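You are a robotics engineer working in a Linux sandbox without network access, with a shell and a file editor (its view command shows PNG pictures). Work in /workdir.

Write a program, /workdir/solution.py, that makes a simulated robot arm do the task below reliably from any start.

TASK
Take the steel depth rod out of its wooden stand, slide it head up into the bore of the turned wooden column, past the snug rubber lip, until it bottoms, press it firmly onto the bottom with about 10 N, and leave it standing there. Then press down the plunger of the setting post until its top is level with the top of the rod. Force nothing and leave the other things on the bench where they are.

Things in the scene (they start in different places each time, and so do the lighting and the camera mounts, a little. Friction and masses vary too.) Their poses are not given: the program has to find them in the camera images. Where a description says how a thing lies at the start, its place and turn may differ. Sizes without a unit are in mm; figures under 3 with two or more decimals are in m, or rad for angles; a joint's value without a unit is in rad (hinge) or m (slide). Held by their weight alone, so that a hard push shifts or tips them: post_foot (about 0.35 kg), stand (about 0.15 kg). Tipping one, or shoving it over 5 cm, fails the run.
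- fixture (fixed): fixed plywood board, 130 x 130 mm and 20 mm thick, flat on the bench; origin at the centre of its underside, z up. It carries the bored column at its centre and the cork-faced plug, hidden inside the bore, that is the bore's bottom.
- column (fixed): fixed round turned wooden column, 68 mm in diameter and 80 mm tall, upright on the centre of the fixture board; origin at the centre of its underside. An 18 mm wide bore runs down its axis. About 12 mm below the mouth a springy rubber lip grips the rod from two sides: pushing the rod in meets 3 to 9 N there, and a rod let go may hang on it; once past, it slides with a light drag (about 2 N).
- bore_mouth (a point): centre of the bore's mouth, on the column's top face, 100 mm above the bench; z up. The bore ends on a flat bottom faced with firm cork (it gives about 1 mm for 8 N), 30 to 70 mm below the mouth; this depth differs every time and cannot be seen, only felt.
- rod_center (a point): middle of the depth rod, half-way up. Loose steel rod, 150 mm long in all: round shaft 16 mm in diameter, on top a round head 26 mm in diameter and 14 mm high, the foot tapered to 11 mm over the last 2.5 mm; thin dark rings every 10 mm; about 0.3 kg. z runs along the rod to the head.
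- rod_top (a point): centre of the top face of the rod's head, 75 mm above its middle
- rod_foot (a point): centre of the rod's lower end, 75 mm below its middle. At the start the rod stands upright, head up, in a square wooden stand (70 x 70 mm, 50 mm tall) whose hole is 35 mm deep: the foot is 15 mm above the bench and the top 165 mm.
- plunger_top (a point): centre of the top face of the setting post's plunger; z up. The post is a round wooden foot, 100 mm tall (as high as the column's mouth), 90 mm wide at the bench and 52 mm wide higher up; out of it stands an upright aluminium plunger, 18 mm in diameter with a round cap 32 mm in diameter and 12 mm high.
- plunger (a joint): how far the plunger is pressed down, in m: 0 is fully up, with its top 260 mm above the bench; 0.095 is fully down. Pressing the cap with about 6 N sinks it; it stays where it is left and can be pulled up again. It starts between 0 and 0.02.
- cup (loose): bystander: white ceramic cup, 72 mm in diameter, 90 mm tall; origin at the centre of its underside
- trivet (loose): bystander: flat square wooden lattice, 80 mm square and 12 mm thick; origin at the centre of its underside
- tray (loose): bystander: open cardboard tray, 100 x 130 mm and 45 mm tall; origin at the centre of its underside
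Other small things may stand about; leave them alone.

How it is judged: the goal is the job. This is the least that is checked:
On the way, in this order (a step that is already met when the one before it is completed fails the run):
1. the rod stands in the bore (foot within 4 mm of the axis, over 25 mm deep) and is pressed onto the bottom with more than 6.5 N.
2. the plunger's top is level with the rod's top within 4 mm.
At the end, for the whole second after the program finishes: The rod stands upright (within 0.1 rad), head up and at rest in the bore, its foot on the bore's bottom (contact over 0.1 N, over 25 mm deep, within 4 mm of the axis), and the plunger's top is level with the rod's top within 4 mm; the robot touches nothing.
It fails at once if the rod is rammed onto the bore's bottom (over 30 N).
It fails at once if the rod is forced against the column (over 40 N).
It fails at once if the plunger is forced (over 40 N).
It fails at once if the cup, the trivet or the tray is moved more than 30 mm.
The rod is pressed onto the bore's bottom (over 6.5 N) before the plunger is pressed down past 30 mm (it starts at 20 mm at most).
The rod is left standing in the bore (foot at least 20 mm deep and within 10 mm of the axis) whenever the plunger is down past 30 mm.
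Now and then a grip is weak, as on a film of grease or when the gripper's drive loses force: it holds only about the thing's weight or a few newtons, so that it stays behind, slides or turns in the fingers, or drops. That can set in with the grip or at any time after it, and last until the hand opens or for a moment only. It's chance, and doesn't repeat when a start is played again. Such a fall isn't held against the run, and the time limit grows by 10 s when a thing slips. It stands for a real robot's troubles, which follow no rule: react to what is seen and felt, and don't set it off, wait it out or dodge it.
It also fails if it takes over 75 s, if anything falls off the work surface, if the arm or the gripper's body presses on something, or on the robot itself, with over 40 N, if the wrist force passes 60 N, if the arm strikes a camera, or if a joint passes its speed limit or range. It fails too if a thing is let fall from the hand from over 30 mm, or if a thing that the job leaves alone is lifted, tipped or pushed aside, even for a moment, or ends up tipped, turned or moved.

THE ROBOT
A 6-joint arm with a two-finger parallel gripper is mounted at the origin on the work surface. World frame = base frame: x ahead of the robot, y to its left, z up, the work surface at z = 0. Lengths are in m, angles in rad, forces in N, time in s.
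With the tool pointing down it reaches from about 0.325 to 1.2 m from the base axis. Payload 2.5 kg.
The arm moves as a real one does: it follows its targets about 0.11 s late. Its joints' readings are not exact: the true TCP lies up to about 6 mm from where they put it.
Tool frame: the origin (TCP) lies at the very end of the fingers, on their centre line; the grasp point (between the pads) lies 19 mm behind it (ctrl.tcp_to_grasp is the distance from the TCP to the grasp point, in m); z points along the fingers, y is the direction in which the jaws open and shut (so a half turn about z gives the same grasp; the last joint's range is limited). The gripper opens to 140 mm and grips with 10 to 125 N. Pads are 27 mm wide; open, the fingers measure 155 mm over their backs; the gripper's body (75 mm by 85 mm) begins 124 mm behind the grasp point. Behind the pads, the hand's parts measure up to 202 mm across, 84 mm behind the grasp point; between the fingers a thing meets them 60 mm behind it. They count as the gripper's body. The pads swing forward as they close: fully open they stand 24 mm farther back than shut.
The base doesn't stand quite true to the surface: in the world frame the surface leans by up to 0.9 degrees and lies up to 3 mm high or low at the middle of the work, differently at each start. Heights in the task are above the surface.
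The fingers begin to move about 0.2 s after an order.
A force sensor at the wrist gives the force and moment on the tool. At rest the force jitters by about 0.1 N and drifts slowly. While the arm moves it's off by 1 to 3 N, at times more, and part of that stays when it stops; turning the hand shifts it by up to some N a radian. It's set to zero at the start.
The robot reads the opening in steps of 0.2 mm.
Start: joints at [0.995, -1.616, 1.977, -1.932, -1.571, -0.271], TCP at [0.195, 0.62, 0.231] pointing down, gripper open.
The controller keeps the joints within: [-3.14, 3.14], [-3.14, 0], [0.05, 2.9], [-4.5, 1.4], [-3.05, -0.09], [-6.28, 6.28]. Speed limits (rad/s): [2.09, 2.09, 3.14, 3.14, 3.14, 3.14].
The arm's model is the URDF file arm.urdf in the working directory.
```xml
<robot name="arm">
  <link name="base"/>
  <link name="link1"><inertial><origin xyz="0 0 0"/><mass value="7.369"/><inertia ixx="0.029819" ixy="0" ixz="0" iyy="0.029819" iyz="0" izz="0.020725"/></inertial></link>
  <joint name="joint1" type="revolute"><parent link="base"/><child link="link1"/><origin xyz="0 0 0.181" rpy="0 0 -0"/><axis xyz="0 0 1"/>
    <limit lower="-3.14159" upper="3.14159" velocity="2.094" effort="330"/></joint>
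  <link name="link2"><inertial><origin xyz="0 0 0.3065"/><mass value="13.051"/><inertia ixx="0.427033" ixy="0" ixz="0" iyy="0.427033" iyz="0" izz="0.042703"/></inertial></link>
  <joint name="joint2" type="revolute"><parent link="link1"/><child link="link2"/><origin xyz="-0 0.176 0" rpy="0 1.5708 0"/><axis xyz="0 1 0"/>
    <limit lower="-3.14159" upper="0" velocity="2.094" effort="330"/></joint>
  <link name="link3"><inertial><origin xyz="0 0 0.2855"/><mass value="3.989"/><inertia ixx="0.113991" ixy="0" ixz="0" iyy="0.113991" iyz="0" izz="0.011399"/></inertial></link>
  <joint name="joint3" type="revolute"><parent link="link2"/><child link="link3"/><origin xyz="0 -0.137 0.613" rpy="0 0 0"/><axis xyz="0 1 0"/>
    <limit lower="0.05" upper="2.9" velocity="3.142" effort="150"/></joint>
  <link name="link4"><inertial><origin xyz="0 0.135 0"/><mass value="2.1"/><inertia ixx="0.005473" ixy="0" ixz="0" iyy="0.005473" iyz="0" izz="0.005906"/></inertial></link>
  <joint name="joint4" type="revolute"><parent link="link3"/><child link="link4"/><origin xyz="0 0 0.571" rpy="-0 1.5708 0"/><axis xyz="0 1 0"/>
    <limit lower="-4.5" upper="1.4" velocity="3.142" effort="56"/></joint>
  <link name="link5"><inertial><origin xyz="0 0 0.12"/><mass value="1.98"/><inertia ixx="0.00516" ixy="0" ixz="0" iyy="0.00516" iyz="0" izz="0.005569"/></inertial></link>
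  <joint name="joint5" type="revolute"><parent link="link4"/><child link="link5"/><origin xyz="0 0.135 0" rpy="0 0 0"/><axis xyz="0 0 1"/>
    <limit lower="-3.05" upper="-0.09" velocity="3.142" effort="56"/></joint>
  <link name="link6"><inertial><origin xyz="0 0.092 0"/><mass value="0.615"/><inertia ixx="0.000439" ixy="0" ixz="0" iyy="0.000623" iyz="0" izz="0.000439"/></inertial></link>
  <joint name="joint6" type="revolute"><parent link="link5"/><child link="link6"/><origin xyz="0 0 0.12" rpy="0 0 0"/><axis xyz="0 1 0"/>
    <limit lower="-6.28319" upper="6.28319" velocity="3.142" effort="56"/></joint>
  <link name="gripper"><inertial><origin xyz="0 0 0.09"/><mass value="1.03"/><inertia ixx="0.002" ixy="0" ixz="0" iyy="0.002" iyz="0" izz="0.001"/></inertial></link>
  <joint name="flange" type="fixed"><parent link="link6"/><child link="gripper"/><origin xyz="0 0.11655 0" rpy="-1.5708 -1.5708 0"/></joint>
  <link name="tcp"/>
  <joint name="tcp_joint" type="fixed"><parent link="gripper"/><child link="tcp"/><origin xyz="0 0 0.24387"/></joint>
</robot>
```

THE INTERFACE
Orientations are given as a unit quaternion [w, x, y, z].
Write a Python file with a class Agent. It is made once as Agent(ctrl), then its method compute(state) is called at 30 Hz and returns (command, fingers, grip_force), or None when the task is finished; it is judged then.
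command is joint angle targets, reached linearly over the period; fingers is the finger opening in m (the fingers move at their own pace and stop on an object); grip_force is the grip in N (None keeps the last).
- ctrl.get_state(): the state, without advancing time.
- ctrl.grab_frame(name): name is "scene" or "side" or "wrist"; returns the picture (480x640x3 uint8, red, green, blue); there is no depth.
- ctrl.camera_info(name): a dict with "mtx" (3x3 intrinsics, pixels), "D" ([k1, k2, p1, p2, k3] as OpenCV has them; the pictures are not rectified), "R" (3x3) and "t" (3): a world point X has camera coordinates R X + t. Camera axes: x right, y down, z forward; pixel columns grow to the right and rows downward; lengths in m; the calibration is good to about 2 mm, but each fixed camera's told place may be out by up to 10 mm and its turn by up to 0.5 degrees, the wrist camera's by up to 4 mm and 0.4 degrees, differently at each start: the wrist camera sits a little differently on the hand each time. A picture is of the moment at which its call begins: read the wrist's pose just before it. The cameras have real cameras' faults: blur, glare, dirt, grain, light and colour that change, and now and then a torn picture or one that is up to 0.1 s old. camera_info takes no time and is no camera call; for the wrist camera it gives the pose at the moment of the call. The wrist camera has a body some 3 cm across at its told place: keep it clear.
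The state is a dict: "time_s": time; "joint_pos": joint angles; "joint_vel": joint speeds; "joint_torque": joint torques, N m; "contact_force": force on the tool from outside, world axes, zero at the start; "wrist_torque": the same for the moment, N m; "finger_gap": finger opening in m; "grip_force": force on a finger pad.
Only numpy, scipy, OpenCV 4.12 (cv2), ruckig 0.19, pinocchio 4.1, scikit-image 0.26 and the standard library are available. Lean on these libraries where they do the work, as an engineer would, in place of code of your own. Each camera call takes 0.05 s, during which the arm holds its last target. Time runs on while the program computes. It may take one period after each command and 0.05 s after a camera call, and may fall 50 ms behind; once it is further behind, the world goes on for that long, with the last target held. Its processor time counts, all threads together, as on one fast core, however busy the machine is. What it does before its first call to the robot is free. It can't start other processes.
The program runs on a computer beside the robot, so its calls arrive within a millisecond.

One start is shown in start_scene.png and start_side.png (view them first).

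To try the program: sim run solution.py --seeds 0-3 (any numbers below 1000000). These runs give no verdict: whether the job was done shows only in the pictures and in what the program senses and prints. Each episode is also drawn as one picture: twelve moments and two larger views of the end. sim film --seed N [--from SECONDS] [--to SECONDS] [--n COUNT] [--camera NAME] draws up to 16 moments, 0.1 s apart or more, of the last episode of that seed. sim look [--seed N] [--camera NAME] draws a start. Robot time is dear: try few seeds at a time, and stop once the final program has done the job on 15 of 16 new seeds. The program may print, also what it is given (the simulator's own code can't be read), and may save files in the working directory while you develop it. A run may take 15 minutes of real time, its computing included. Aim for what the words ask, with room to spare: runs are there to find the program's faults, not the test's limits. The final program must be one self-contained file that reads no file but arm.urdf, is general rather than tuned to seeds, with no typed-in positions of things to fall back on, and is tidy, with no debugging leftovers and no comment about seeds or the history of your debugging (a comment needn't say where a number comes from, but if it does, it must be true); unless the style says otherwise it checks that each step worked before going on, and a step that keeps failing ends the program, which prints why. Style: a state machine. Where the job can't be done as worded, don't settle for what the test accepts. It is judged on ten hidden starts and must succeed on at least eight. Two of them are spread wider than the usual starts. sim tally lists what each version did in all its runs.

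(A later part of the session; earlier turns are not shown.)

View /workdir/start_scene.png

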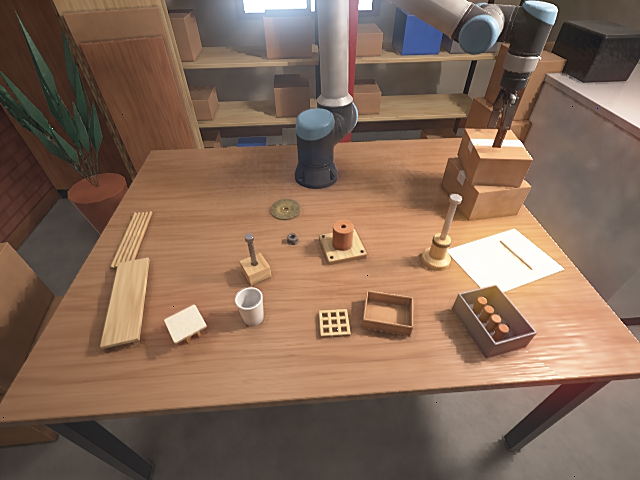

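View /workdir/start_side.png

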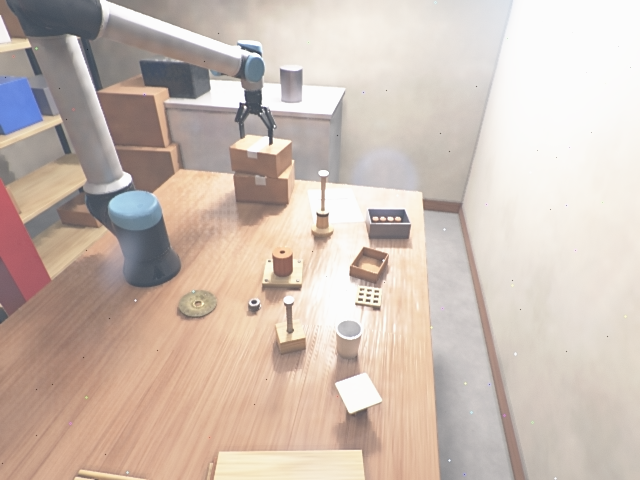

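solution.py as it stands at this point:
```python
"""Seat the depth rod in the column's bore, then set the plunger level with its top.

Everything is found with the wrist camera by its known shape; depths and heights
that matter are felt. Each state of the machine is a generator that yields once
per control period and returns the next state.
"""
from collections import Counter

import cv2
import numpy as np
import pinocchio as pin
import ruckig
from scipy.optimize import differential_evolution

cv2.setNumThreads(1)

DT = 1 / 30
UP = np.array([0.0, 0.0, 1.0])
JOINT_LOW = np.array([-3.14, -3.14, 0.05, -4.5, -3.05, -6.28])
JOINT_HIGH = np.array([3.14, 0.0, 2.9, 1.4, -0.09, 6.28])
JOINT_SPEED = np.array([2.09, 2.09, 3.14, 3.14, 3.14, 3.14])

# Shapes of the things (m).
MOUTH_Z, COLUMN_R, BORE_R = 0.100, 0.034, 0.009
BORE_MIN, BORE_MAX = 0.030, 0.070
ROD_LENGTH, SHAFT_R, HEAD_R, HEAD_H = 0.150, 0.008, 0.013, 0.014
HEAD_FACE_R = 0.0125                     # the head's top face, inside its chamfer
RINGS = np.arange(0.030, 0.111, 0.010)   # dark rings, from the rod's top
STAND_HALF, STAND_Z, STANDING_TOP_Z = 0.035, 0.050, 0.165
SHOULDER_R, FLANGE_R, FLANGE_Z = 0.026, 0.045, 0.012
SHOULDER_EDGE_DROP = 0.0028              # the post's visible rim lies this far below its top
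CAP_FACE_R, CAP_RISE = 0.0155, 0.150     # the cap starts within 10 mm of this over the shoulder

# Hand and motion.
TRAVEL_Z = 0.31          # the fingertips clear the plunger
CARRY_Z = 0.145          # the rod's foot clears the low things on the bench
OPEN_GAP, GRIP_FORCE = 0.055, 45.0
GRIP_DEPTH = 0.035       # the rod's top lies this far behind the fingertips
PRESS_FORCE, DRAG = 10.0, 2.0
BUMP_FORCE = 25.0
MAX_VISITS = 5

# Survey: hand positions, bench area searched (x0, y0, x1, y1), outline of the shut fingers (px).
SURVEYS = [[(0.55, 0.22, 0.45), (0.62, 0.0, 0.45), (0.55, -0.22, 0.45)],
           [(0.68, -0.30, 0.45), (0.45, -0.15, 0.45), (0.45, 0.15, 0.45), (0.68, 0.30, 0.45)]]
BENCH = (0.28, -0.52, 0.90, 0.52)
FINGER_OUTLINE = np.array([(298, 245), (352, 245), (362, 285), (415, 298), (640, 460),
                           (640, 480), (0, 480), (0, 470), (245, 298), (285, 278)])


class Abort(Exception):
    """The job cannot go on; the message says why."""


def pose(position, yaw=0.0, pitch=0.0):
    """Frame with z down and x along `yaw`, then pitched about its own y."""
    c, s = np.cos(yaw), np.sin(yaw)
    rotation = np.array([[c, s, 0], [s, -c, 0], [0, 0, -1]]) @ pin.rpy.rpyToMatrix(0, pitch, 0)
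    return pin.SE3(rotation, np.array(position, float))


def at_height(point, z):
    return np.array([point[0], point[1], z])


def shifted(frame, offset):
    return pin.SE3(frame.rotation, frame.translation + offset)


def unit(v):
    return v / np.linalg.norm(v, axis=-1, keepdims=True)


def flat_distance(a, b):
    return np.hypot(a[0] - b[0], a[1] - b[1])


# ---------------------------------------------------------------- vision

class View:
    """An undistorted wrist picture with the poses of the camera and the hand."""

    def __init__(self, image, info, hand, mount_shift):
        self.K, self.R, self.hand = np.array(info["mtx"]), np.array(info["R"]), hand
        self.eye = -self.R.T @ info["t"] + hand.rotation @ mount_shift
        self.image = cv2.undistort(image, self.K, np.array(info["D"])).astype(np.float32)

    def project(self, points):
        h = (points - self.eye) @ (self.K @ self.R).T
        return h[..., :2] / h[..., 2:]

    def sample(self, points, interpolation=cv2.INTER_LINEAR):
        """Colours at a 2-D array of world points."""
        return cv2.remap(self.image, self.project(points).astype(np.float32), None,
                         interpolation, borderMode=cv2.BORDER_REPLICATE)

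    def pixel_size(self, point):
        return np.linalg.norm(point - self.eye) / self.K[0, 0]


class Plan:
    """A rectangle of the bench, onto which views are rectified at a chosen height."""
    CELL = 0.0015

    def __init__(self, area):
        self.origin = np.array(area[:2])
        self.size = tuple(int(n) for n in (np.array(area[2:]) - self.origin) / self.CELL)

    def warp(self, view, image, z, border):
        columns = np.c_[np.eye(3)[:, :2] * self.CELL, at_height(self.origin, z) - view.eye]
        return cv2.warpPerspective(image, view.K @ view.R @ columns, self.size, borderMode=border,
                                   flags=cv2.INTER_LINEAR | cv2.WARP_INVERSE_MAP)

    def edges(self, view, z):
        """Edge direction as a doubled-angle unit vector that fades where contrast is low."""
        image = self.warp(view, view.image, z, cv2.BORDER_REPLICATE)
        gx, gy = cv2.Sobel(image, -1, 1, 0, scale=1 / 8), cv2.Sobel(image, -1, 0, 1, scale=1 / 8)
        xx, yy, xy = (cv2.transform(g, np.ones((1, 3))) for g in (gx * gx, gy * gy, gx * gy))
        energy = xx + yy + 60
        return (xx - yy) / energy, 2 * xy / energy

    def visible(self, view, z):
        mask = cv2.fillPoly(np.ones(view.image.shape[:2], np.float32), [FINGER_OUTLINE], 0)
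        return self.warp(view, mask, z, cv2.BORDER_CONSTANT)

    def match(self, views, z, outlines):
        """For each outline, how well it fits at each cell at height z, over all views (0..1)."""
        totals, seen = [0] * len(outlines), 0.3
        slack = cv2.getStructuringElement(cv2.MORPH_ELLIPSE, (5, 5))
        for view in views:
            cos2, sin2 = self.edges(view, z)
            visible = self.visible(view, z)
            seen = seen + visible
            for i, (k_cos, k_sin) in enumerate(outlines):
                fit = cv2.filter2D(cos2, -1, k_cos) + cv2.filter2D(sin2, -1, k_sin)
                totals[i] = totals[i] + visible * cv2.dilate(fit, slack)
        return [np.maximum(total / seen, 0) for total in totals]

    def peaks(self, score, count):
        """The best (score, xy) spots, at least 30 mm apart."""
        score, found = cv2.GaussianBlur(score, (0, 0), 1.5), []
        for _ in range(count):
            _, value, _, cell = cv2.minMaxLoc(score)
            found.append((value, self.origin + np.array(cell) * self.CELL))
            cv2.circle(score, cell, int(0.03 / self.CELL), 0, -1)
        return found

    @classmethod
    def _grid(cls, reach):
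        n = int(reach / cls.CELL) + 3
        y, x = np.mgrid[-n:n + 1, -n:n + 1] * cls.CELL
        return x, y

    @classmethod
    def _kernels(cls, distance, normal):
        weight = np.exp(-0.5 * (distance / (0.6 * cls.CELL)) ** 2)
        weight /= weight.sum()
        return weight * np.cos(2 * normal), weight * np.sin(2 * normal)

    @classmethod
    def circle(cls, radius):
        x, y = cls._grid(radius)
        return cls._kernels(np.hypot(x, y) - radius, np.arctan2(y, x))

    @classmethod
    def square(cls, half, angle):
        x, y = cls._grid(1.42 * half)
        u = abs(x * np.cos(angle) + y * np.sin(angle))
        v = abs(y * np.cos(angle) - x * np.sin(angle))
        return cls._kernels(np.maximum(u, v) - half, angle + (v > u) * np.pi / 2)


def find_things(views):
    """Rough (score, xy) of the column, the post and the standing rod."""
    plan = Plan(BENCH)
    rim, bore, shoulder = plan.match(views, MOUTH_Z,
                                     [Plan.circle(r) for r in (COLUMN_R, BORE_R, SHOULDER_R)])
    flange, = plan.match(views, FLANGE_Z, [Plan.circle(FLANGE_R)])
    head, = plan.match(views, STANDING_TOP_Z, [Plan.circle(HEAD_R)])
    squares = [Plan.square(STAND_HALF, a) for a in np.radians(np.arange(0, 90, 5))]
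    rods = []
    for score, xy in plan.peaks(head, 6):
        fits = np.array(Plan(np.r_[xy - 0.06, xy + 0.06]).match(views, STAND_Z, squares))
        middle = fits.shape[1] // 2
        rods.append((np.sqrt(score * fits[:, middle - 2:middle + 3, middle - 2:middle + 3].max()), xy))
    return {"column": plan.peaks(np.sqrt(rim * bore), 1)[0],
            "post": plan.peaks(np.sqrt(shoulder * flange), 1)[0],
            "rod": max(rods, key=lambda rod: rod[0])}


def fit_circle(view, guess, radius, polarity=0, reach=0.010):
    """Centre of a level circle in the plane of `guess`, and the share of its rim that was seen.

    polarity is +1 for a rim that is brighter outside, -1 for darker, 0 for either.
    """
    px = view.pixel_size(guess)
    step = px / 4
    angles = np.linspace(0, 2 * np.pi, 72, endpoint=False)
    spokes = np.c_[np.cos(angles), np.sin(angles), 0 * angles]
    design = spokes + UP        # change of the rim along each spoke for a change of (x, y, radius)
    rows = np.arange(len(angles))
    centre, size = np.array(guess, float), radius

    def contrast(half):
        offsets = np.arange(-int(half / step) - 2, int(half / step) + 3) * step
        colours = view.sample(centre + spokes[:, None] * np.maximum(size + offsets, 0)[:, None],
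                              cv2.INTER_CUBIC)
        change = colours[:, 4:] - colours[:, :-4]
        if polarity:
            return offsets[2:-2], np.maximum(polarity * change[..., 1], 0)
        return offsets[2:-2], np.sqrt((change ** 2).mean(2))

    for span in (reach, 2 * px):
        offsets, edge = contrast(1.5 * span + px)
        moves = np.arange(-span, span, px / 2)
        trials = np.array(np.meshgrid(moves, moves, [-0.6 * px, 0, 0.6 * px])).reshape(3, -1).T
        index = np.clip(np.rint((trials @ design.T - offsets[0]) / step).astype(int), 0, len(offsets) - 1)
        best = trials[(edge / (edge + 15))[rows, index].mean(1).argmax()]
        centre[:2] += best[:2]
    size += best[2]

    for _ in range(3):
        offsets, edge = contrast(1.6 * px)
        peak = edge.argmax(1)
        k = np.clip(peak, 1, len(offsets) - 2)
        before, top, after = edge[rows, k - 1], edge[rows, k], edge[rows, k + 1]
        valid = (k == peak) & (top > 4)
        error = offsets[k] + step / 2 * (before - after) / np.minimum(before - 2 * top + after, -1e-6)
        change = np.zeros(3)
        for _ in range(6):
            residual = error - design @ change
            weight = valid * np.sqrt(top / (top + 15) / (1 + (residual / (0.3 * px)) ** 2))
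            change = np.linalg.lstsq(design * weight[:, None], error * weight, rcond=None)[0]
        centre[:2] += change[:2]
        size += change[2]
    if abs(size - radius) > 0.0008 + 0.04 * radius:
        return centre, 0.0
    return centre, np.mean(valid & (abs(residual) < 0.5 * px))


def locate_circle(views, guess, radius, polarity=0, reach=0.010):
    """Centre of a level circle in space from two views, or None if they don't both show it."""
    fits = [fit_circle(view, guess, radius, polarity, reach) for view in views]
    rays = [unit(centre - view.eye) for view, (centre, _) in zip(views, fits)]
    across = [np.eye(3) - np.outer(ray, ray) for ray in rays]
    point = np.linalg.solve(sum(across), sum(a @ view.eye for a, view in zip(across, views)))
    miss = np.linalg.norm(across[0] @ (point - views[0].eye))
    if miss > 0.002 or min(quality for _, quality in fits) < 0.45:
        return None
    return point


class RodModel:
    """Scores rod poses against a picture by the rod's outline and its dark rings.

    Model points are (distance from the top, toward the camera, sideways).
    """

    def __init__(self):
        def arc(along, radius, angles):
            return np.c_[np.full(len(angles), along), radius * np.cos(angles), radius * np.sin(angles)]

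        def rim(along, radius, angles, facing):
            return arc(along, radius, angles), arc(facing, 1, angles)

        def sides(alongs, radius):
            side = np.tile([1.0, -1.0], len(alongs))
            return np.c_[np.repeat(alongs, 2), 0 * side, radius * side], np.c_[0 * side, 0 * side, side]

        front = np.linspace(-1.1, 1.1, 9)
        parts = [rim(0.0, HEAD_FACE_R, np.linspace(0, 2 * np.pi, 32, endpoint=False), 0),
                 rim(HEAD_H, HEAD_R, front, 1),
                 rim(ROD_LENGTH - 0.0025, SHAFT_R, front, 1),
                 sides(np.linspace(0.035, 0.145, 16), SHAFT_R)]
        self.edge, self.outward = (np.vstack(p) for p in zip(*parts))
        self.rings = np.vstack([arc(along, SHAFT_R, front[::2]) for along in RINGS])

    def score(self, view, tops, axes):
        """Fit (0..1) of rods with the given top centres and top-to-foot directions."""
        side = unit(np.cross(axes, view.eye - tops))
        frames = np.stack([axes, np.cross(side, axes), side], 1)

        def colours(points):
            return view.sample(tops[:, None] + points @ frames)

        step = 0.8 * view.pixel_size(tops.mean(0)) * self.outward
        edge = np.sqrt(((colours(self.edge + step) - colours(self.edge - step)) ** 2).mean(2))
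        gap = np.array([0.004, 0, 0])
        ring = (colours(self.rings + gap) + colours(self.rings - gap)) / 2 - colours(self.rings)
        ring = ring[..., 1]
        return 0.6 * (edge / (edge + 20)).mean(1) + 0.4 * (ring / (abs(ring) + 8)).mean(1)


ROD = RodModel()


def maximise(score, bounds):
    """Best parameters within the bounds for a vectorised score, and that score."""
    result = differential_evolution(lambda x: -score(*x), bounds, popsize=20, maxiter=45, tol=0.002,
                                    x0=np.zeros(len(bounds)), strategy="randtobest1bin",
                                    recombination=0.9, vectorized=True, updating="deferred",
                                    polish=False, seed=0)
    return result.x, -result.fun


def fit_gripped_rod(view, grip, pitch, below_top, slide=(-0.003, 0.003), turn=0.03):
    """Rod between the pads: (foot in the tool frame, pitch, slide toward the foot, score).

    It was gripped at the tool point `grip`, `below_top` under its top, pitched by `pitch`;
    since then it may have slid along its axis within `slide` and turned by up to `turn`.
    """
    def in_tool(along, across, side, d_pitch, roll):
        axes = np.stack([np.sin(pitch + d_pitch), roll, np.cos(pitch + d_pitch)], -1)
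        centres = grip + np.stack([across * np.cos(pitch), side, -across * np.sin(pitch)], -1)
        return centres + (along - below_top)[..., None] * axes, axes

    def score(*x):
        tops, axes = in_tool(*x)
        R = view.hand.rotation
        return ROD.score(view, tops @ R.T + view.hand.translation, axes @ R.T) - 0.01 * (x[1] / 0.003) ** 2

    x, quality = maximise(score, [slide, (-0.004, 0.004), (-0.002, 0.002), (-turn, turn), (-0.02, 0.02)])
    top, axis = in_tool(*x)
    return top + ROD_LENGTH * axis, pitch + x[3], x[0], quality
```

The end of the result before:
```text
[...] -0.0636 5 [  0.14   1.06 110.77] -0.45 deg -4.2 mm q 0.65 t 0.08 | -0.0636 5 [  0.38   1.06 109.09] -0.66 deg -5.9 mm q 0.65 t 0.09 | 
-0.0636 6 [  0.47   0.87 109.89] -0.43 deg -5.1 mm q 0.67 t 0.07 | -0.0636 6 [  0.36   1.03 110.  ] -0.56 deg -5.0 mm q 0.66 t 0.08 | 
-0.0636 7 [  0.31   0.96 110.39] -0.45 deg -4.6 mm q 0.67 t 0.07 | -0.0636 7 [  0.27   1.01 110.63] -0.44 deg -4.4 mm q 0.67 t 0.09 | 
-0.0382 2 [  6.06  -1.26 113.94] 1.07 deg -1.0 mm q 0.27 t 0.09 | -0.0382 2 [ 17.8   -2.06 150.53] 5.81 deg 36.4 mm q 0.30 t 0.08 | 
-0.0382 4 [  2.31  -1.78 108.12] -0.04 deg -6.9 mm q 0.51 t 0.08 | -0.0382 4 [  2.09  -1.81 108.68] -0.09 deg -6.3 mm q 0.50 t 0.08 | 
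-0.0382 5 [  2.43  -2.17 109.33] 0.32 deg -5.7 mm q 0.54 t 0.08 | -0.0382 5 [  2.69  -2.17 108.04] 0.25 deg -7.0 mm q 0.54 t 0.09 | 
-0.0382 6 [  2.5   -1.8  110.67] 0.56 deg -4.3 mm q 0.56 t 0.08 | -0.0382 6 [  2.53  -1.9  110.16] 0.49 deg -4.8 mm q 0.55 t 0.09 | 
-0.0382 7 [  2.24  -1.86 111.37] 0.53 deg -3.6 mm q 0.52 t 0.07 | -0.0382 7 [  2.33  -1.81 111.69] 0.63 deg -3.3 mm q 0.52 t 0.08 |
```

```bash
cd /workdir; python3 - <<'E'
s=open('solution.py').read()
s=s[:s.index('def fit_gripped_rod')]
s=s.replace('from collections import Counter\n','from collections import Counter\nfrom dataclasses import dataclass\n')
s+='''@dataclass
class Hold:
    """How the rod sits between the pads, in the tool frame."""
    pivot: np.ndarray       # the point of the rod's axis that is pinched
    below_top: float        # that point's distance from the rod's top
    pitch: float = 0.0      # about the jaw axis
    roll: float = 0.0

    @property
    def axis(self):
        return np.stack([np.sin(self.pitch), self.roll, np.cos(self.pitch)], -1)

    @property
    def top(self):
        return self.pivot - self.below_top * self.axis

    @property
    def foot(self):
        """Frame at the foot, z along the rod."""
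        return pin.SE3(pin.rpy.rpyToMatrix(0, self.pitch, 0), self.top + ROD_LENGTH * self.axis)

    def moved(self, along, across, side, pitch, roll):
        c, s = np.cos(self.pitch), np.sin(self.pitch)
        shift = np.stack([along * s + across * c, side, along * c - across * s], -1)
        return Hold(self.pivot + shift, self.below_top, self.pitch + pitch, self.roll + roll)

    def refit(self, view, slide, turn, stiffness=0.08):
        """The hold the picture shows, within +-slide and +-turn of this one, and its score.

        Distance from the camera is hard to see, so shifts across the rod are penalised.
        """
        def score(*change):
            hold, R = self.moved(*change), view.hand.rotation
            fit = ROD.score(view, hold.top @ R.T + view.hand.translation, hold.axis @ R.T)
            return fit - stiffness * (1 - np.exp(-(change[1] / 0.0015) ** 2))

        change, quality = maximise(score, [(-slide, slide), (-0.004, 0.004), (-0.002, 0.002),
                                           (-turn, turn), (-0.02, 0.02)])
        return self.moved(*change), quality


# ---------------------------------------------------------------- arm

class Arm:
    """Cartesian motion and sensing. The motions are generators that yield once per period."""

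    def __init__(self, ctrl):
        self.model = pin.buildModelFromUrdf("arm.urdf")
        self.data = self.model.createData()
        self.tcp = self.model.getFrameId("tcp")
        self.ctrl = ctrl
        self.state = ctrl.get_state()
        self.joints = np.array(self.state["joint_pos"])
        self.target = self.forward(self.joints)
        self.opening = self.state["finger_gap"]
        self.mount_shift = np.zeros(3)      # correction of the camera's told place, tool frame

    def forward(self, joints):
        pin.framesForwardKinematics(self.model, self.data, np.asarray(joints))
        return self.data.oMf[self.tcp].copy()

    def inverse(self, goal, joints):
        for _ in range(20):
            error = pin.log6(self.forward(joints).actInv(goal)).vector
            if abs(error).max() < 1e-6:
                if (joints > JOINT_LOW + 0.03).all() and (joints < JOINT_HIGH - 0.03).all():
                    return joints
                break
            jacobian = pin.computeFrameJacobian(self.model, self.data, joints, self.tcp)
            joints = joints + np.linalg.lstsq(jacobian, error, rcond=1e-4)[0]
        raise Abort(f"the hand can't reach {goal.translation.round(3)}")

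    @property
    def hand(self):
        return self.forward(self.state["joint_pos"])

    @property
    def force(self):
        return np.array(self.state["contact_force"])

    @property
    def gap(self):
        return self.state["finger_gap"]

    def step(self, goal):
        """Command a nearby pose, over several periods if a joint would be too fast."""
        start, end = self.joints, self.inverse(goal, self.joints)
        periods = int((abs(end - start) / (0.85 * JOINT_SPEED * DT)).max()) + 1
        self.target = goal
        for i in range(1, periods + 1):
            self.joints = start + (end - start) * i / periods
            yield

    def move(self, goal, speed=0.6, accel=1.8, max_force=BUMP_FORCE):
        """Straight, jerk-limited move; stops and backs up if the hand meets something."""
        start = self.target
        shift = goal.translation - start.translation
        turn = pin.log3(start.rotation.T @ goal.rotation)
        length = max(np.linalg.norm(shift), 0.3 * np.linalg.norm(turn))
        if length < 1e-5:
            return
        request, trajectory = ruckig.InputParameter(1), ruckig.Trajectory(1)
        request.target_position, request.max_velocity = [length], [speed]
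        request.max_acceleration, request.max_jerk = [accel], [8 * accel]
        ruckig.Ruckig(1).calculate(request, trajectory)
        for t in np.arange(DT, trajectory.duration + DT, DT):
            u = trajectory.at_time(min(t, trajectory.duration))[0][0] / length
            yield from self.step(pin.SE3(start.rotation @ pin.exp3(turn * u), start.translation + shift * u))
            if np.linalg.norm(self.force) > max_force:
                yield from self.step(shifted(self.hand, -0.002 * shift / length))
                raise Abort("the hand met something unexpected")

    def rise(self, z):
        if self.target.translation[2] < z - 0.002:
            yield from self.move(pin.SE3(self.target.rotation, at_height(self.target.translation, z)))

    def wait(self, seconds):
        for _ in range(round(seconds / DT)):
            yield

    def settle(self):
        for _ in range(20):
            yield
            if abs(self.state["joint_pos"] - self.joints).max() < 5e-4:
                break

    def resting_force(self):
        yield from self.settle()
        yield from self.wait(0.1)
        samples = []
        for _ in range(4):
            yield
            samples.append(self.force)
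        return np.mean(samples, 0)

    def fingers(self, opening):
        """Order an opening and wait until the fingers have stopped."""
        self.opening = opening
        yield from self.wait(0.3)
        for _ in range(45):
            before = self.gap
            yield from self.wait(0.1)
            if abs(self.gap - before) < 0.0003:
                break

    def look(self):
        """A view at rest: the median of three frames, which drops a stale or torn one."""
        yield from self.settle()
        yield from self.wait(2 * DT)
        a, b = self.ctrl.grab_frame("wrist"), self.ctrl.grab_frame("wrist")
        info, hand = self.ctrl.camera_info("wrist"), self.forward(self.ctrl.get_state()["joint_pos"])
        c = self.ctrl.grab_frame("wrist")
        return View(np.maximum(np.minimum(a, b), np.minimum(np.maximum(a, b), c)), info, hand, self.mount_shift)

    def look_from(self, goal):
        yield from self.move(goal)
        return (yield from self.look())


# ---------------------------------------------------------------- the job

class Agent:
    def __init__(self, ctrl):
        self.arm = Arm(ctrl)
        self.survey_views = []
        self.rough = {}         # xy of each thing from the survey
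        self.mouth = None       # centre of the bore's mouth
        self.shoulder = None    # centre of the post's wooden top
        self.cap = None         # centre of the plunger's top
        self.rod_top = None     # centre of the rod's top where it stands free
        self.hold = None
        self.yaw = 0.0
        self.misses = 0
        self.level = None       # fingertip height at which the plunger is level with the rod
        self.machine = self.run()

    def compute(self, state):
        self.arm.state = state
        try:
            next(self.machine)
        except StopIteration:
            return None
        return self.arm.joints, self.arm.opening, GRIP_FORCE

    def run(self):
        state, visits = self.survey, Counter()
        try:
            while state is not None:
                visits[state] += 1
                if visits[state] > MAX_VISITS:
                    raise Abort("this step keeps failing")
                self.report(state.__name__)
                state = yield from state()
            self.report("done")
        except Abort as reason:
            self.report(f"giving up in {state.__name__}: {reason}")
            yield from self.arm.wait(0.3)

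    def report(self, text):
        print(f"{self.arm.state['time_s']:5.1f} s  {text}")

    # -- geometry

    def bench_z(self, point):
        """Height of the bench at a point, given its lean between the column and the post."""
        span = self.shoulder - self.mouth
        share = (point[:2] - self.mouth[:2]) @ span[:2] / (span[:2] @ span[:2])
        return self.mouth[2] - MOUTH_Z + share * span[2]

    def near_post(self, point):
        return flat_distance(point, self.shoulder) < 0.14

    def yaw_at(self, point):
        """A turn of the hand that keeps its wide side away from the post."""
        if not self.near_post(point):
            return 0.0
        dx, dy = point[:2] - self.shoulder[:2]
        return (np.arctan2(dy, dx) + np.pi / 2) % np.pi - np.pi / 2

    def passes_post(self, start, end):
        return any(self.near_post(point) for point in np.linspace(start, end, 20))

    def travel(self, goal):
        """Bring the empty hand to a pose, over the top of the plunger if that is in the way."""
        arm = self.arm
        if self.passes_post(arm.target.translation, goal.translation) and goal.translation[2] < TRAVEL_Z:
            yield from arm.rise(TRAVEL_Z)
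            yield from arm.move(pin.SE3(goal.rotation, at_height(goal.translation, TRAVEL_Z)))
        yield from arm.move(goal)

    def hand_for_foot(self, position):
        """Hand pose that holds the rod upright with its foot at `position`."""
        return pose(position, self.yaw) * self.hold.foot.inverse()

    def foot(self):
        return (self.arm.hand * self.hold.foot).translation

    def holding(self):
        return 0.010 < self.arm.gap < 0.030

    def stereo_views(self, xy, lean):
        """Two views placed alike around any thing, so that their errors cancel between things."""
        first = np.sign(self.arm.target.translation[1] - xy[1]) or 1.0
        views = []
        for side in (first, -first):
            views.append((yield from self.arm.look_from(pose([xy[0] - lean, xy[1] + 0.11 * side, TRAVEL_Z]))))
        return views

    # -- states

    def survey(self):
        """Find the three things roughly from high above."""
        arm = self.arm
        spots = SURVEYS[1] if self.survey_views else SURVEYS[0]
        yield from arm.rise(0.36)
        arm.opening = 0.0
        views = []
        for spot in spots:
            views.append((yield from arm.look_from(pose(spot))))
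        self.survey_views = self.survey_views[:len(SURVEYS[0])] + views
        found = find_things(self.survey_views)
        missing = [name for name, (score, _) in found.items() if score < 0.3]
        if missing:
            self.report(f"not seen: {', '.join(missing)}")
            return self.survey
        self.rough = {name: xy for name, (_, xy) in found.items()}
        return self.measure_post

    def measure_post(self):
        xy = self.rough["post"]
        for lean in (0.01, 0.03):
            views = yield from self.stereo_views(xy, lean)
            rim = locate_circle(views, at_height(xy, MOUTH_Z), SHOULDER_R, polarity=-1)
            if rim is None:
                continue
            self.shoulder = rim + SHOULDER_EDGE_DROP * UP
            self.cap = locate_circle(views, self.shoulder + CAP_RISE * UP, CAP_FACE_R)
            if self.cap is not None and flat_distance(self.cap, rim) < 0.008:
                return self.measure_column
        self.report("no clear view of the post")
        return self.survey

    def measure_column(self):
        xy = self.rough["column"]
        for lean in (0.01, 0.03):
            views = yield from self.stereo_views(xy, lean)
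            self.mouth = locate_circle(views, at_height(xy, MOUTH_Z), BORE_R, polarity=1)
            if self.mouth is not None:
                rise = self.shoulder[2] - self.mouth[2]
                if abs(rise) < 0.003 + 0.02 * flat_distance(self.mouth, self.shoulder):
                    return self.measure_rod
        self.report("no clear view of the bore")
        return self.survey

    def measure_rod(self):
        """Look at the head twice, a quarter turn apart: that also finds the camera's true place."""
        arm, xy = self.arm, self.rough["rod"]
        guess = at_height(xy, self.bench_z(xy) + STANDING_TOP_Z)
        above = at_height(xy, TRAVEL_Z if self.near_post(xy) else guess[2] + 0.045)
        self.yaw = self.yaw_at(xy)
        arm.opening = OPEN_GAP
        views = []
        for yaw in (self.yaw - np.copysign(np.pi / 2, self.yaw or -xy[1]), self.yaw):
            yield from self.travel(pose(above, yaw))
            views.append((yield from arm.look()))
        (first, first_fit), (second, second_fit) = (fit_circle(v, guess, HEAD_FACE_R, reach=0.014) for v in views)
        turn = (views[0].hand.rotation - views[1].hand.rotation)[:2, :2]
        shift = np.r_[np.linalg.solve(turn, (second - first)[:2]), 0]
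        if min(first_fit, second_fit) < 0.45 or np.linalg.norm(shift) > 0.012:
            self.report("no clear view of the rod")
            return self.survey
        arm.mount_shift = arm.mount_shift + shift
        self.rod_top = second + views[1].hand.rotation @ shift
        for point in (self.mouth, self.shoulder, self.cap):
            point += pose([0, 0, 0]).rotation @ shift
        return self.grasp

    def grasp(self):
        """Pinch the head of the standing rod from above."""
        arm = self.arm
        arm.opening = OPEN_GAP
        yield from arm.move(pose(at_height(self.rod_top, arm.target.translation[2]), self.yaw))
        yield from arm.move(pose(self.rod_top - GRIP_DEPTH * UP, self.yaw), speed=0.15, accel=0.8, max_force=12)
        yield from arm.settle()
        yield from arm.fingers(0.0)
        if not self.holding():
            self.report("the fingers missed the head")
            return self.release
        expected = Hold(np.array([0, 0, HEAD_H / 2 - GRIP_DEPTH]), HEAD_H / 2)
        self.hold, q = expected.refit((yield from arm.look()), slide=0.002, turn=0.02, stiffness=0.02)
        return self.insert if flat_distance(self.rod_top, self.mouth) < COLUMN_R else self.lift

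    def lift(self):
        """Draw the rod part of the way out of the stand and see that it came along."""
        arm, start = self.arm, self.arm.target
        yield from arm.move(shifted(start, 0.020 * UP), accel=0.6)
        hold, quality = self.hold.refit((yield from arm.look()), slide=0.025, turn=0.03)
        slid = hold.pivot[2] - self.hold.pivot[2]
        if slid > 0.005 or not self.holding():
            self.report(f"the rod slid {slid * 1000:.0f} mm in the fingers")
            yield from arm.move(shifted(start, min(max(slid, 0), 0.020) * UP), speed=0.03, accel=0.3)
            return self.release
        return self.carry

    def carry(self):
        """Bring the rod over the column, a little short of the bore so that the camera sees both."""
        arm, foot = self.arm, self.foot()
        z = self.bench_z(foot) + (TRAVEL_Z if self.passes_post(foot, self.mouth) else CARRY_Z)
        yield from arm.move(self.hand_for_foot(at_height(foot, z)), speed=0.35, accel=1.0)
        self.yaw = self.yaw_at(self.mouth)
        short = self.mouth - 0.012 * pose(self.mouth, self.yaw).rotation[:, 0]
        for height in (z, self.bench_z(short) + CARRY_Z):
            if self.holding():
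                yield from arm.move(self.hand_for_foot(at_height(short, height)), speed=0.4, accel=0.9)
        return self.align

    def align(self):
        """See the rod and the bore in one picture, and put the one over the other."""
        arm = self.arm
        for _ in range(3):
            view = yield from arm.look()
            if not self.holding():
                self.report("the rod has left the fingers")
                return self.search
            hold, quality = self.hold.refit(view, slide=0.003, turn=0.02)
            slipped, slipped_quality = self.hold.refit(view, slide=0.035, turn=0.35)
            if slipped_quality > quality + 0.04:
                hold, quality = slipped, slipped_quality
                self.report("the rod has moved in the fingers")
            turned = abs(hold.pitch - self.hold.pitch)
            self.hold = hold
            bore, seen = fit_circle(view, self.mouth, BORE_R, polarity=1, reach=0.005)
            if seen > 0.6:
                self.mouth = bore
            if turned < 0.04:
                return self.insert
            short = self.mouth - 0.016 * pose(self.mouth, self.yaw).rotation[:, 0]
            yield from arm.move(self.hand_for_foot(short + 0.035 * UP), speed=0.2, accel=0.5)
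        raise Abort("the rod keeps turning in the fingers")

    def push(self, zero, speed):
        """One period downward, giving way to side forces; returns the upward force."""
        arm = self.arm
        side = (arm.force - zero) * [1, 1, 0]
        excess = np.clip(np.linalg.norm(side) - 1.0, 0, 8)
        velocity = 0.0004 * excess * unit(side + 1e-9) - speed * UP
        yield from arm.step(shifted(arm.target, velocity * DT))
        return (arm.force - zero)[2]

    def halt(self, back=0.0):
        """Drop the lead that the target has over the hand."""
        arm = self.arm
        lead = arm.hand.translation[2] - arm.target.translation[2]
        yield from arm.step(shifted(arm.target, (lead + back) * UP))

    def press(self, zero, force, travel):
        """Hold `force` for a moment. False if the hand sinks by `travel` without that."""
        floor = self.arm.hand.translation[2] - travel
        felt, held = (self.arm.force - zero)[2], 0
        for _ in range(round(6 / DT)):
            felt = yield from self.push(zero, np.clip(0.0006 * (force - felt), -0.005, 0.005))
            held = held + 1 if abs(felt - force) < 1.0 else 0
            if held * DT > 0.3:
                return True
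            if self.arm.hand.translation[2] < floor:
                break
        return False

    def insert(self):
        """Feel the rod in past the rim and the lip, and press it onto the bottom."""
        arm = self.arm
        if self.foot()[2] > self.mouth[2]:
            yield from arm.move(self.hand_for_foot(self.mouth + 0.007 * UP), speed=0.15, accel=0.6, max_force=12)
        zero = yield from arm.resting_force()
        felt = 0.0
        while True:
            depth = self.mouth[2] - self.foot()[2]
            deep = depth > BORE_MIN - 0.005
            if not self.holding() or depth > BORE_MAX + 0.008:
                self.report("the rod slides in the fingers")
                return self.release
            if not deep and felt > 14:
                yield from self.halt(back=0.001)
                raise Abort("blocked")
            if deep and felt > DRAG + 3:
                yield from self.halt()
                if (yield from self.press(zero, PRESS_FORCE + DRAG, travel=0.005)):
                    self.report(f"bottom felt {(self.mouth[2] - self.foot()[2]) * 1000:.0f} mm down")
                    return self.release_seated
            felt = yield from self.push(zero, 0.007 if depth < 0.005 else 0.014)

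    def release(self):
        raise Abort("slip")
        yield

    def search(self):
        yield from self.arm.wait(2)
        raise Abort("lost")

    def release_seated(self):
        arm = self.arm
        yield from arm.move(shifted(arm.target, 0.001 * UP))
        self.rod_top = at_height(self.mouth, self.foot()[2] + ROD_LENGTH)
        yield from arm.fingers(OPEN_GAP)
        yield from arm.rise(self.rod_top[2] + 0.012)
        return self.gauge

    def gauge(self):
        """Press the rod home with the shut fingertips and feel the height it rests at."""
        arm = self.arm
        arm.opening = 0.0
        yield from arm.move(pose(self.rod_top + 0.010 * UP, self.yaw))
        yield from arm.fingers(0.0)
        zero = yield from arm.resting_force()
        while (yield from self.push(zero, 0.010)) < 2.5:
            if arm.hand.translation[2] < self.rod_top[2] - 0.015:
                raise Abort("no rod")
        yield from self.halt()
        if not (yield from self.press(zero, PRESS_FORCE, travel=0.005)):
            raise Abort("soft")
        while (yield from self.push(zero, -0.003)) > 1.0:
            pass
        top = arm.hand.translation[2]
        self.report(f"the rod's top is {(top - self.mouth[2]) * 1000:.1f} mm above the mouth")
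        self.level = top + self.shoulder[2] - self.mouth[2]
        return self.set_plunger

    def set_plunger(self):
        arm = self.arm
        yield from arm.rise(self.cap[2] + 0.025)
        yield from arm.move(pose(self.cap + 0.025 * UP))
        yield from arm.move(pose(self.cap + 0.008 * UP))
        zero = yield from arm.resting_force()
        while (yield from self.push(zero, 0.010)) < 2.5:
            if arm.hand.translation[2] < self.cap[2] - 0.015:
                raise Abort("no cap")
        while (left := arm.target.translation[2] - self.level) > 1e-5:
            if (yield from self.push(zero, min(0.03, 0.003 + 3 * left, left / DT))) > BUMP_FORCE:
                yield from self.halt(back=0.002)
                raise Abort("the plunger is stuck")
        yield from arm.settle()
        return self.check_level

    def check_level(self):
        arm = self.arm
        yield from arm.move(shifted(arm.target, 0.003 * UP))
        zero = yield from arm.resting_force()
        while (yield from self.push(zero, 0.003)) < 1.5:
            if arm.hand.translation[2] < self.level - 0.003:
                raise Abort("low")
        error = arm.hand.translation[2] - self.level
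        yield from self.halt(back=0.001)
        self.report(f"the plunger is {error * 1000:+.1f} mm from level")
        yield from arm.rise(TRAVEL_Z)
        yield from arm.settle()
        return None
'''
open('solution.py','w').write(s)
E
cat > dev/tail.txt <<'E'

# ---- dev wrapper
import pickle
np.set_printoptions(precision=1,suppress=True,linewidth=170)
_A=Agent; SHOTS=[]; LOG=[]; VERB=True
_vi=View.__init__
def _v(s,image,info,hand,ms): SHOTS.append(dict(img=image,info=info,T=hand.homogeneous,ms=ms.copy(),t=LOG[-1][0])); _vi(s,image,info,hand,ms)
View.__init__=_v
_rf=Hold.refit
def _r(s,view,slide,turn,**k):
    h,q=_rf(s,view,slide,turn,**k); print('      refit#%d'%(len(SHOTS)-1),slide,'pivot',h.pivot*1e3,'foot',h.foot.translation*1e3,'pitch %.1f q %.2f'%(np.degrees(h.pitch),q)); return h,q
Hold.refit=_r
_fc=fit_circle; QS=[]
def fit_circle(v,g,r,*a,**k):
    c,q=_fc(v,g,r,*a,**k); QS.append('%.0f:%.2f(%.1f)'%(r*1e3,q,np.linalg.norm(c-g)*1e3)); return c,q
_ft=find_things
def find_things(v):
    f=_ft(v); print('     ',{k:(round(float(a),2),b*1e3) for k,(a,b) in f.items()}); return f
class Agent(_A):
    def compute(s,st):
        r=_A.compute(s,st); a=s.arm
        LOG.append(np.r_[st['time_s'],a.target.translation,a.hand.translation,st['contact_force'],st['wrist_torque'],st['finger_gap'],st['grip_force']])
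        if r is None:
            fn='dev/data/run_%.4f.pkl'%a.ctrl.camera_info('scene')['t'][0]; print(fn,'circles',*QS)
            if s.mouth is not None: print('mouth',s.mouth*1e3,'shoulder',s.shoulder*1e3,'cap',s.cap*1e3,'shift',a.mount_shift*1e3)
            pickle.dump(dict(shots=SHOTS,log=np.array(LOG),mouth=s.mouth,shoulder=s.shoulder),open(fn,'wb'))
        return r
E
cat solution.py dev/tail.txt > dev/d.py; sim run dev/d.py --seeds 0-3
```

```text
seed 0: ran (41.11 s, 1.04 s of it while the program computed)
  peaks (forces smoothed over 0.04 s; joint_speed as a share of its limit): {'wrist_N': 9.61, 'joint_speed': 0.63}
  printed:
      0.0 s  survey
          {'column': (0.54, array([496.,   2.])), 'post': (0.54, array([ 541. , -194.5])), 'rod': (0.49, array([560.5, 233. ]))}
      4.8 s  measure_post
      8.1 s  measure_column
     10.2 s  measure_rod
     13.6 s  grasp
          refit#9 0.002 pivot [ -0.2   0.6 -26.8] foot [  0.2  -1.4 116.2] pitch 0.1 q 0.63
     15.6 s  lift
          refit#10 0.025 pivot [ -0.2   0.6 -26.6] foot [ -0.   -1.5 116.4] pitch 0.1 q 0.65
     16.5 s  carry
     18.9 s  align
          refit#11 0.003 pivot [ -0.3   0.5 -26.3] foot [  0.3  -1.2 116.7] pitch 0.2 q 0.62
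          refit#11 0.035 pivot [ -0.2   0.5 -26.7] foot [  0.4  -1.4 116.3] pitch 0.2 q 0.62
     19.0 s  insert
     26.5 s  bottom felt 52 mm down
     26.5 s  release_seated
     27.6 s  gauge
     31.2 s  the rod's top is 98.6 mm above the mouth
     31.2 s  set_plunger
     37.5 s  check_level
     39.0 s  the plunger is +0.5 mm from level
     39.8 s  done
    dev/data/run_-0.0483.pkl circles 26:0.78(2.0) 26:0.81(1.0) 16:0.88(1.7) 16:0.96(5.0) 9:1.00(1.9) 9:0.90(3.1) 12:0.71(10.8) 12:0.67(5.5) 9:0.76(0.4)
    mouth [502.4   1.4 108.8] shoulder [ 546.4 -193.8  107.4] cap [ 546.7 -195.3  264.7] shift [ 3.8 -0.2  0. ]
seed 1: ran (41.44 s, 1.14 s of it while the program computed)
  peaks (forces smoothed over 0.04 s; joint_speed as a share of its limit): {'wrist_N': 9.58, 'joint_speed': 0.63}
  printed:
      0.0 s  survey
          {'column': (0.61, array([611.5,  66.5])), 'post': (0.53, array([650.5, 254. ])), 'rod': (0.52, array([ 446.5, -325. ]))}
      4.8 s  measure_post
      8.5 s  measure_column
     10.9 s  measure_rod
     14.2 s  grasp
          refit#9 0.002 pivot [ -0.4  -0.  -26.2] foot [ -3.2   2.  116.8] pitch -1.1 q 0.46
     16.3 s  lift
          refit#10 0.025 pivot [ -0.3   0.4 -27.8] foot [ -2.1   0.7 115.2] pitch -0.7 q 0.51
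     17.2 s  carry
     19.9 s  align
          refit#11 0.003 pivot [ -0.2   0.4 -28.2] foot [ -2.    0.7 114.8] pitch -0.7 q 0.42
          refit#11 0.035 pivot [ -0.1   0.4 -28.6] foot [ -2.    0.7 114.4] pitch -0.7 q 0.42
     20.0 s  insert
     27.5 s  bottom felt 51 mm down
     27.5 s  release_seated
     28.6 s  gauge
     32.4 s  the rod's top is 99.7 mm above the mouth
     32.4 s  set_plunger
     37.8 s  check_level
     39.3 s  the plunger is +0.5 mm from level
     40.1 s  done
    dev/data/run_-0.0830.pkl circles 26:0.88(1.5) 26:0.88(2.6) 16:0.86(1.9) 16:0.85(2.1) 9:0.79(2.6) 9:0.93(0.8) 12:0.89(12.4) 12:0.71(5.4) 9:0.68(0.1)
    mouth [616.7  62.3 106. ] shoulder [655.6 249.  105.9] cap [657.6 248.8 260.3] shift [3.7 3.4 0. ]
seed 2: ran (18.27 s, 0.96 s of it while the program computed)
  peaks (forces smoothed over 0.04 s; joint_speed as a share of its limit): {'wrist_N': 4.3, 'joint_speed': 0.63}
  printed:
      0.0 s  survey
          {'column': (0.68, array([521.5,  59. ])), 'post': (0.56, array([ 571., -163.])), 'rod': (0.68, array([634. , 219.5]))}
      4.8 s  measure_post
      8.1 s  measure_column
     10.1 s  measure_rod
     13.5 s  grasp
          refit#9 0.002 pivot [  0.3  -0.4 -27.9] foot [  1.3  -1.1 115.1] pitch 0.4 q 0.58
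     15.5 s  lift
          refit#10 0.025 pivot [ 0.5 -0.9 -8.4] foot [  1.7  -0.8 134.6] pitch 0.5 q 0.54
     16.3 s  the rod slid 19 mm in the fingers
     16.7 s  release
     16.7 s  giving up in release: slip
    dev/data/run_-0.0278.pkl circles 26:0.64(3.0) 26:0.86(1.5) 16:0.96(1.3) 16:0.85(1.4) 9:1.00(1.4) 9:0.93(2.2) 12:0.65(6.8) 12:0.72(1.1)
    mouth [527.6  58.8 104.5] shoulder [ 577.9 -162.   102.7] cap [ 577.7 -162.7  252.4] shift [ 4.7 -0.7  0. ]
seed 3: ran (39.73 s, 1.03 s of it while the program computed)
  peaks (forces smoothed over 0.04 s; joint_speed as a share of its limit): {'wrist_N': 9.62, 'joint_speed': 0.63}
  printed:
      0.0 s  survey
          {'column': (0.57, array([518.5,  54.5])), 'post': (0.58, array([ 514. , -176.5])), 'rod': (0.61, array([469., 347.]))}
      4.8 s  measure_post
      8.0 s  measure_column
     10.0 s  measure_rod
     13.3 s  grasp
          refit#9 0.002 pivot [ -0.3   0.5 -26.2] foot [  1.7  -0.9 116.8] pitch 0.8 q 0.61
     15.3 s  lift
          refit#10 0.025 pivot [ -0.4   0.5 -25.7] foot [  1.8  -0.5 117.3] pitch 0.9 q 0.66
     16.1 s  carry
     18.6 s  align
          refit#11 0.003 pivot [ -0.3   0.6 -26. ] foot [  1.9  -0.5 116.9] pitch 0.9 q 0.63
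          refit#11 0.035 pivot [ -0.4   0.5 -26.1] foot [  1.8  -0.5 116.9] pitch 0.9 q 0.63
     18.8 s  insert
     25.6 s  bottom felt 44 mm down
     25.6 s  release_seated
     26.7 s  gauge
     30.7 s  the rod's top is 105.5 mm above the mouth
     30.7 s  set_plunger
     36.1 s  check_level
     37.6 s  the plunger is +0.6 mm from level
     38.4 s  done
    dev/data/run_-0.0354.pkl circles 26:0.69(1.6) 26:0.86(1.0) 16:0.93(4.3) 16:0.90(3.4) 9:0.97(1.0) 9:0.86(2.1) 12:0.67(4.5) 12:0.75(2.7) 9:0.82(0.5)
    mouth [521.2  52.7 103.5] shoulder [ 516.1 -178.1  102.6] cap [ 514.4 -178.6  242.7] shift [1.1 0.8 0. ]
seed 0 drawn, picture: /workdir/pics/film_18_0.png
seed 1 drawn, picture: /workdir/pics/film_18_1.png
seed 2 drawn, picture: /workdir/pics/film_18_2.png
seed 3 drawn, picture: /workdir/pics/film_18_3.png
4 run
```

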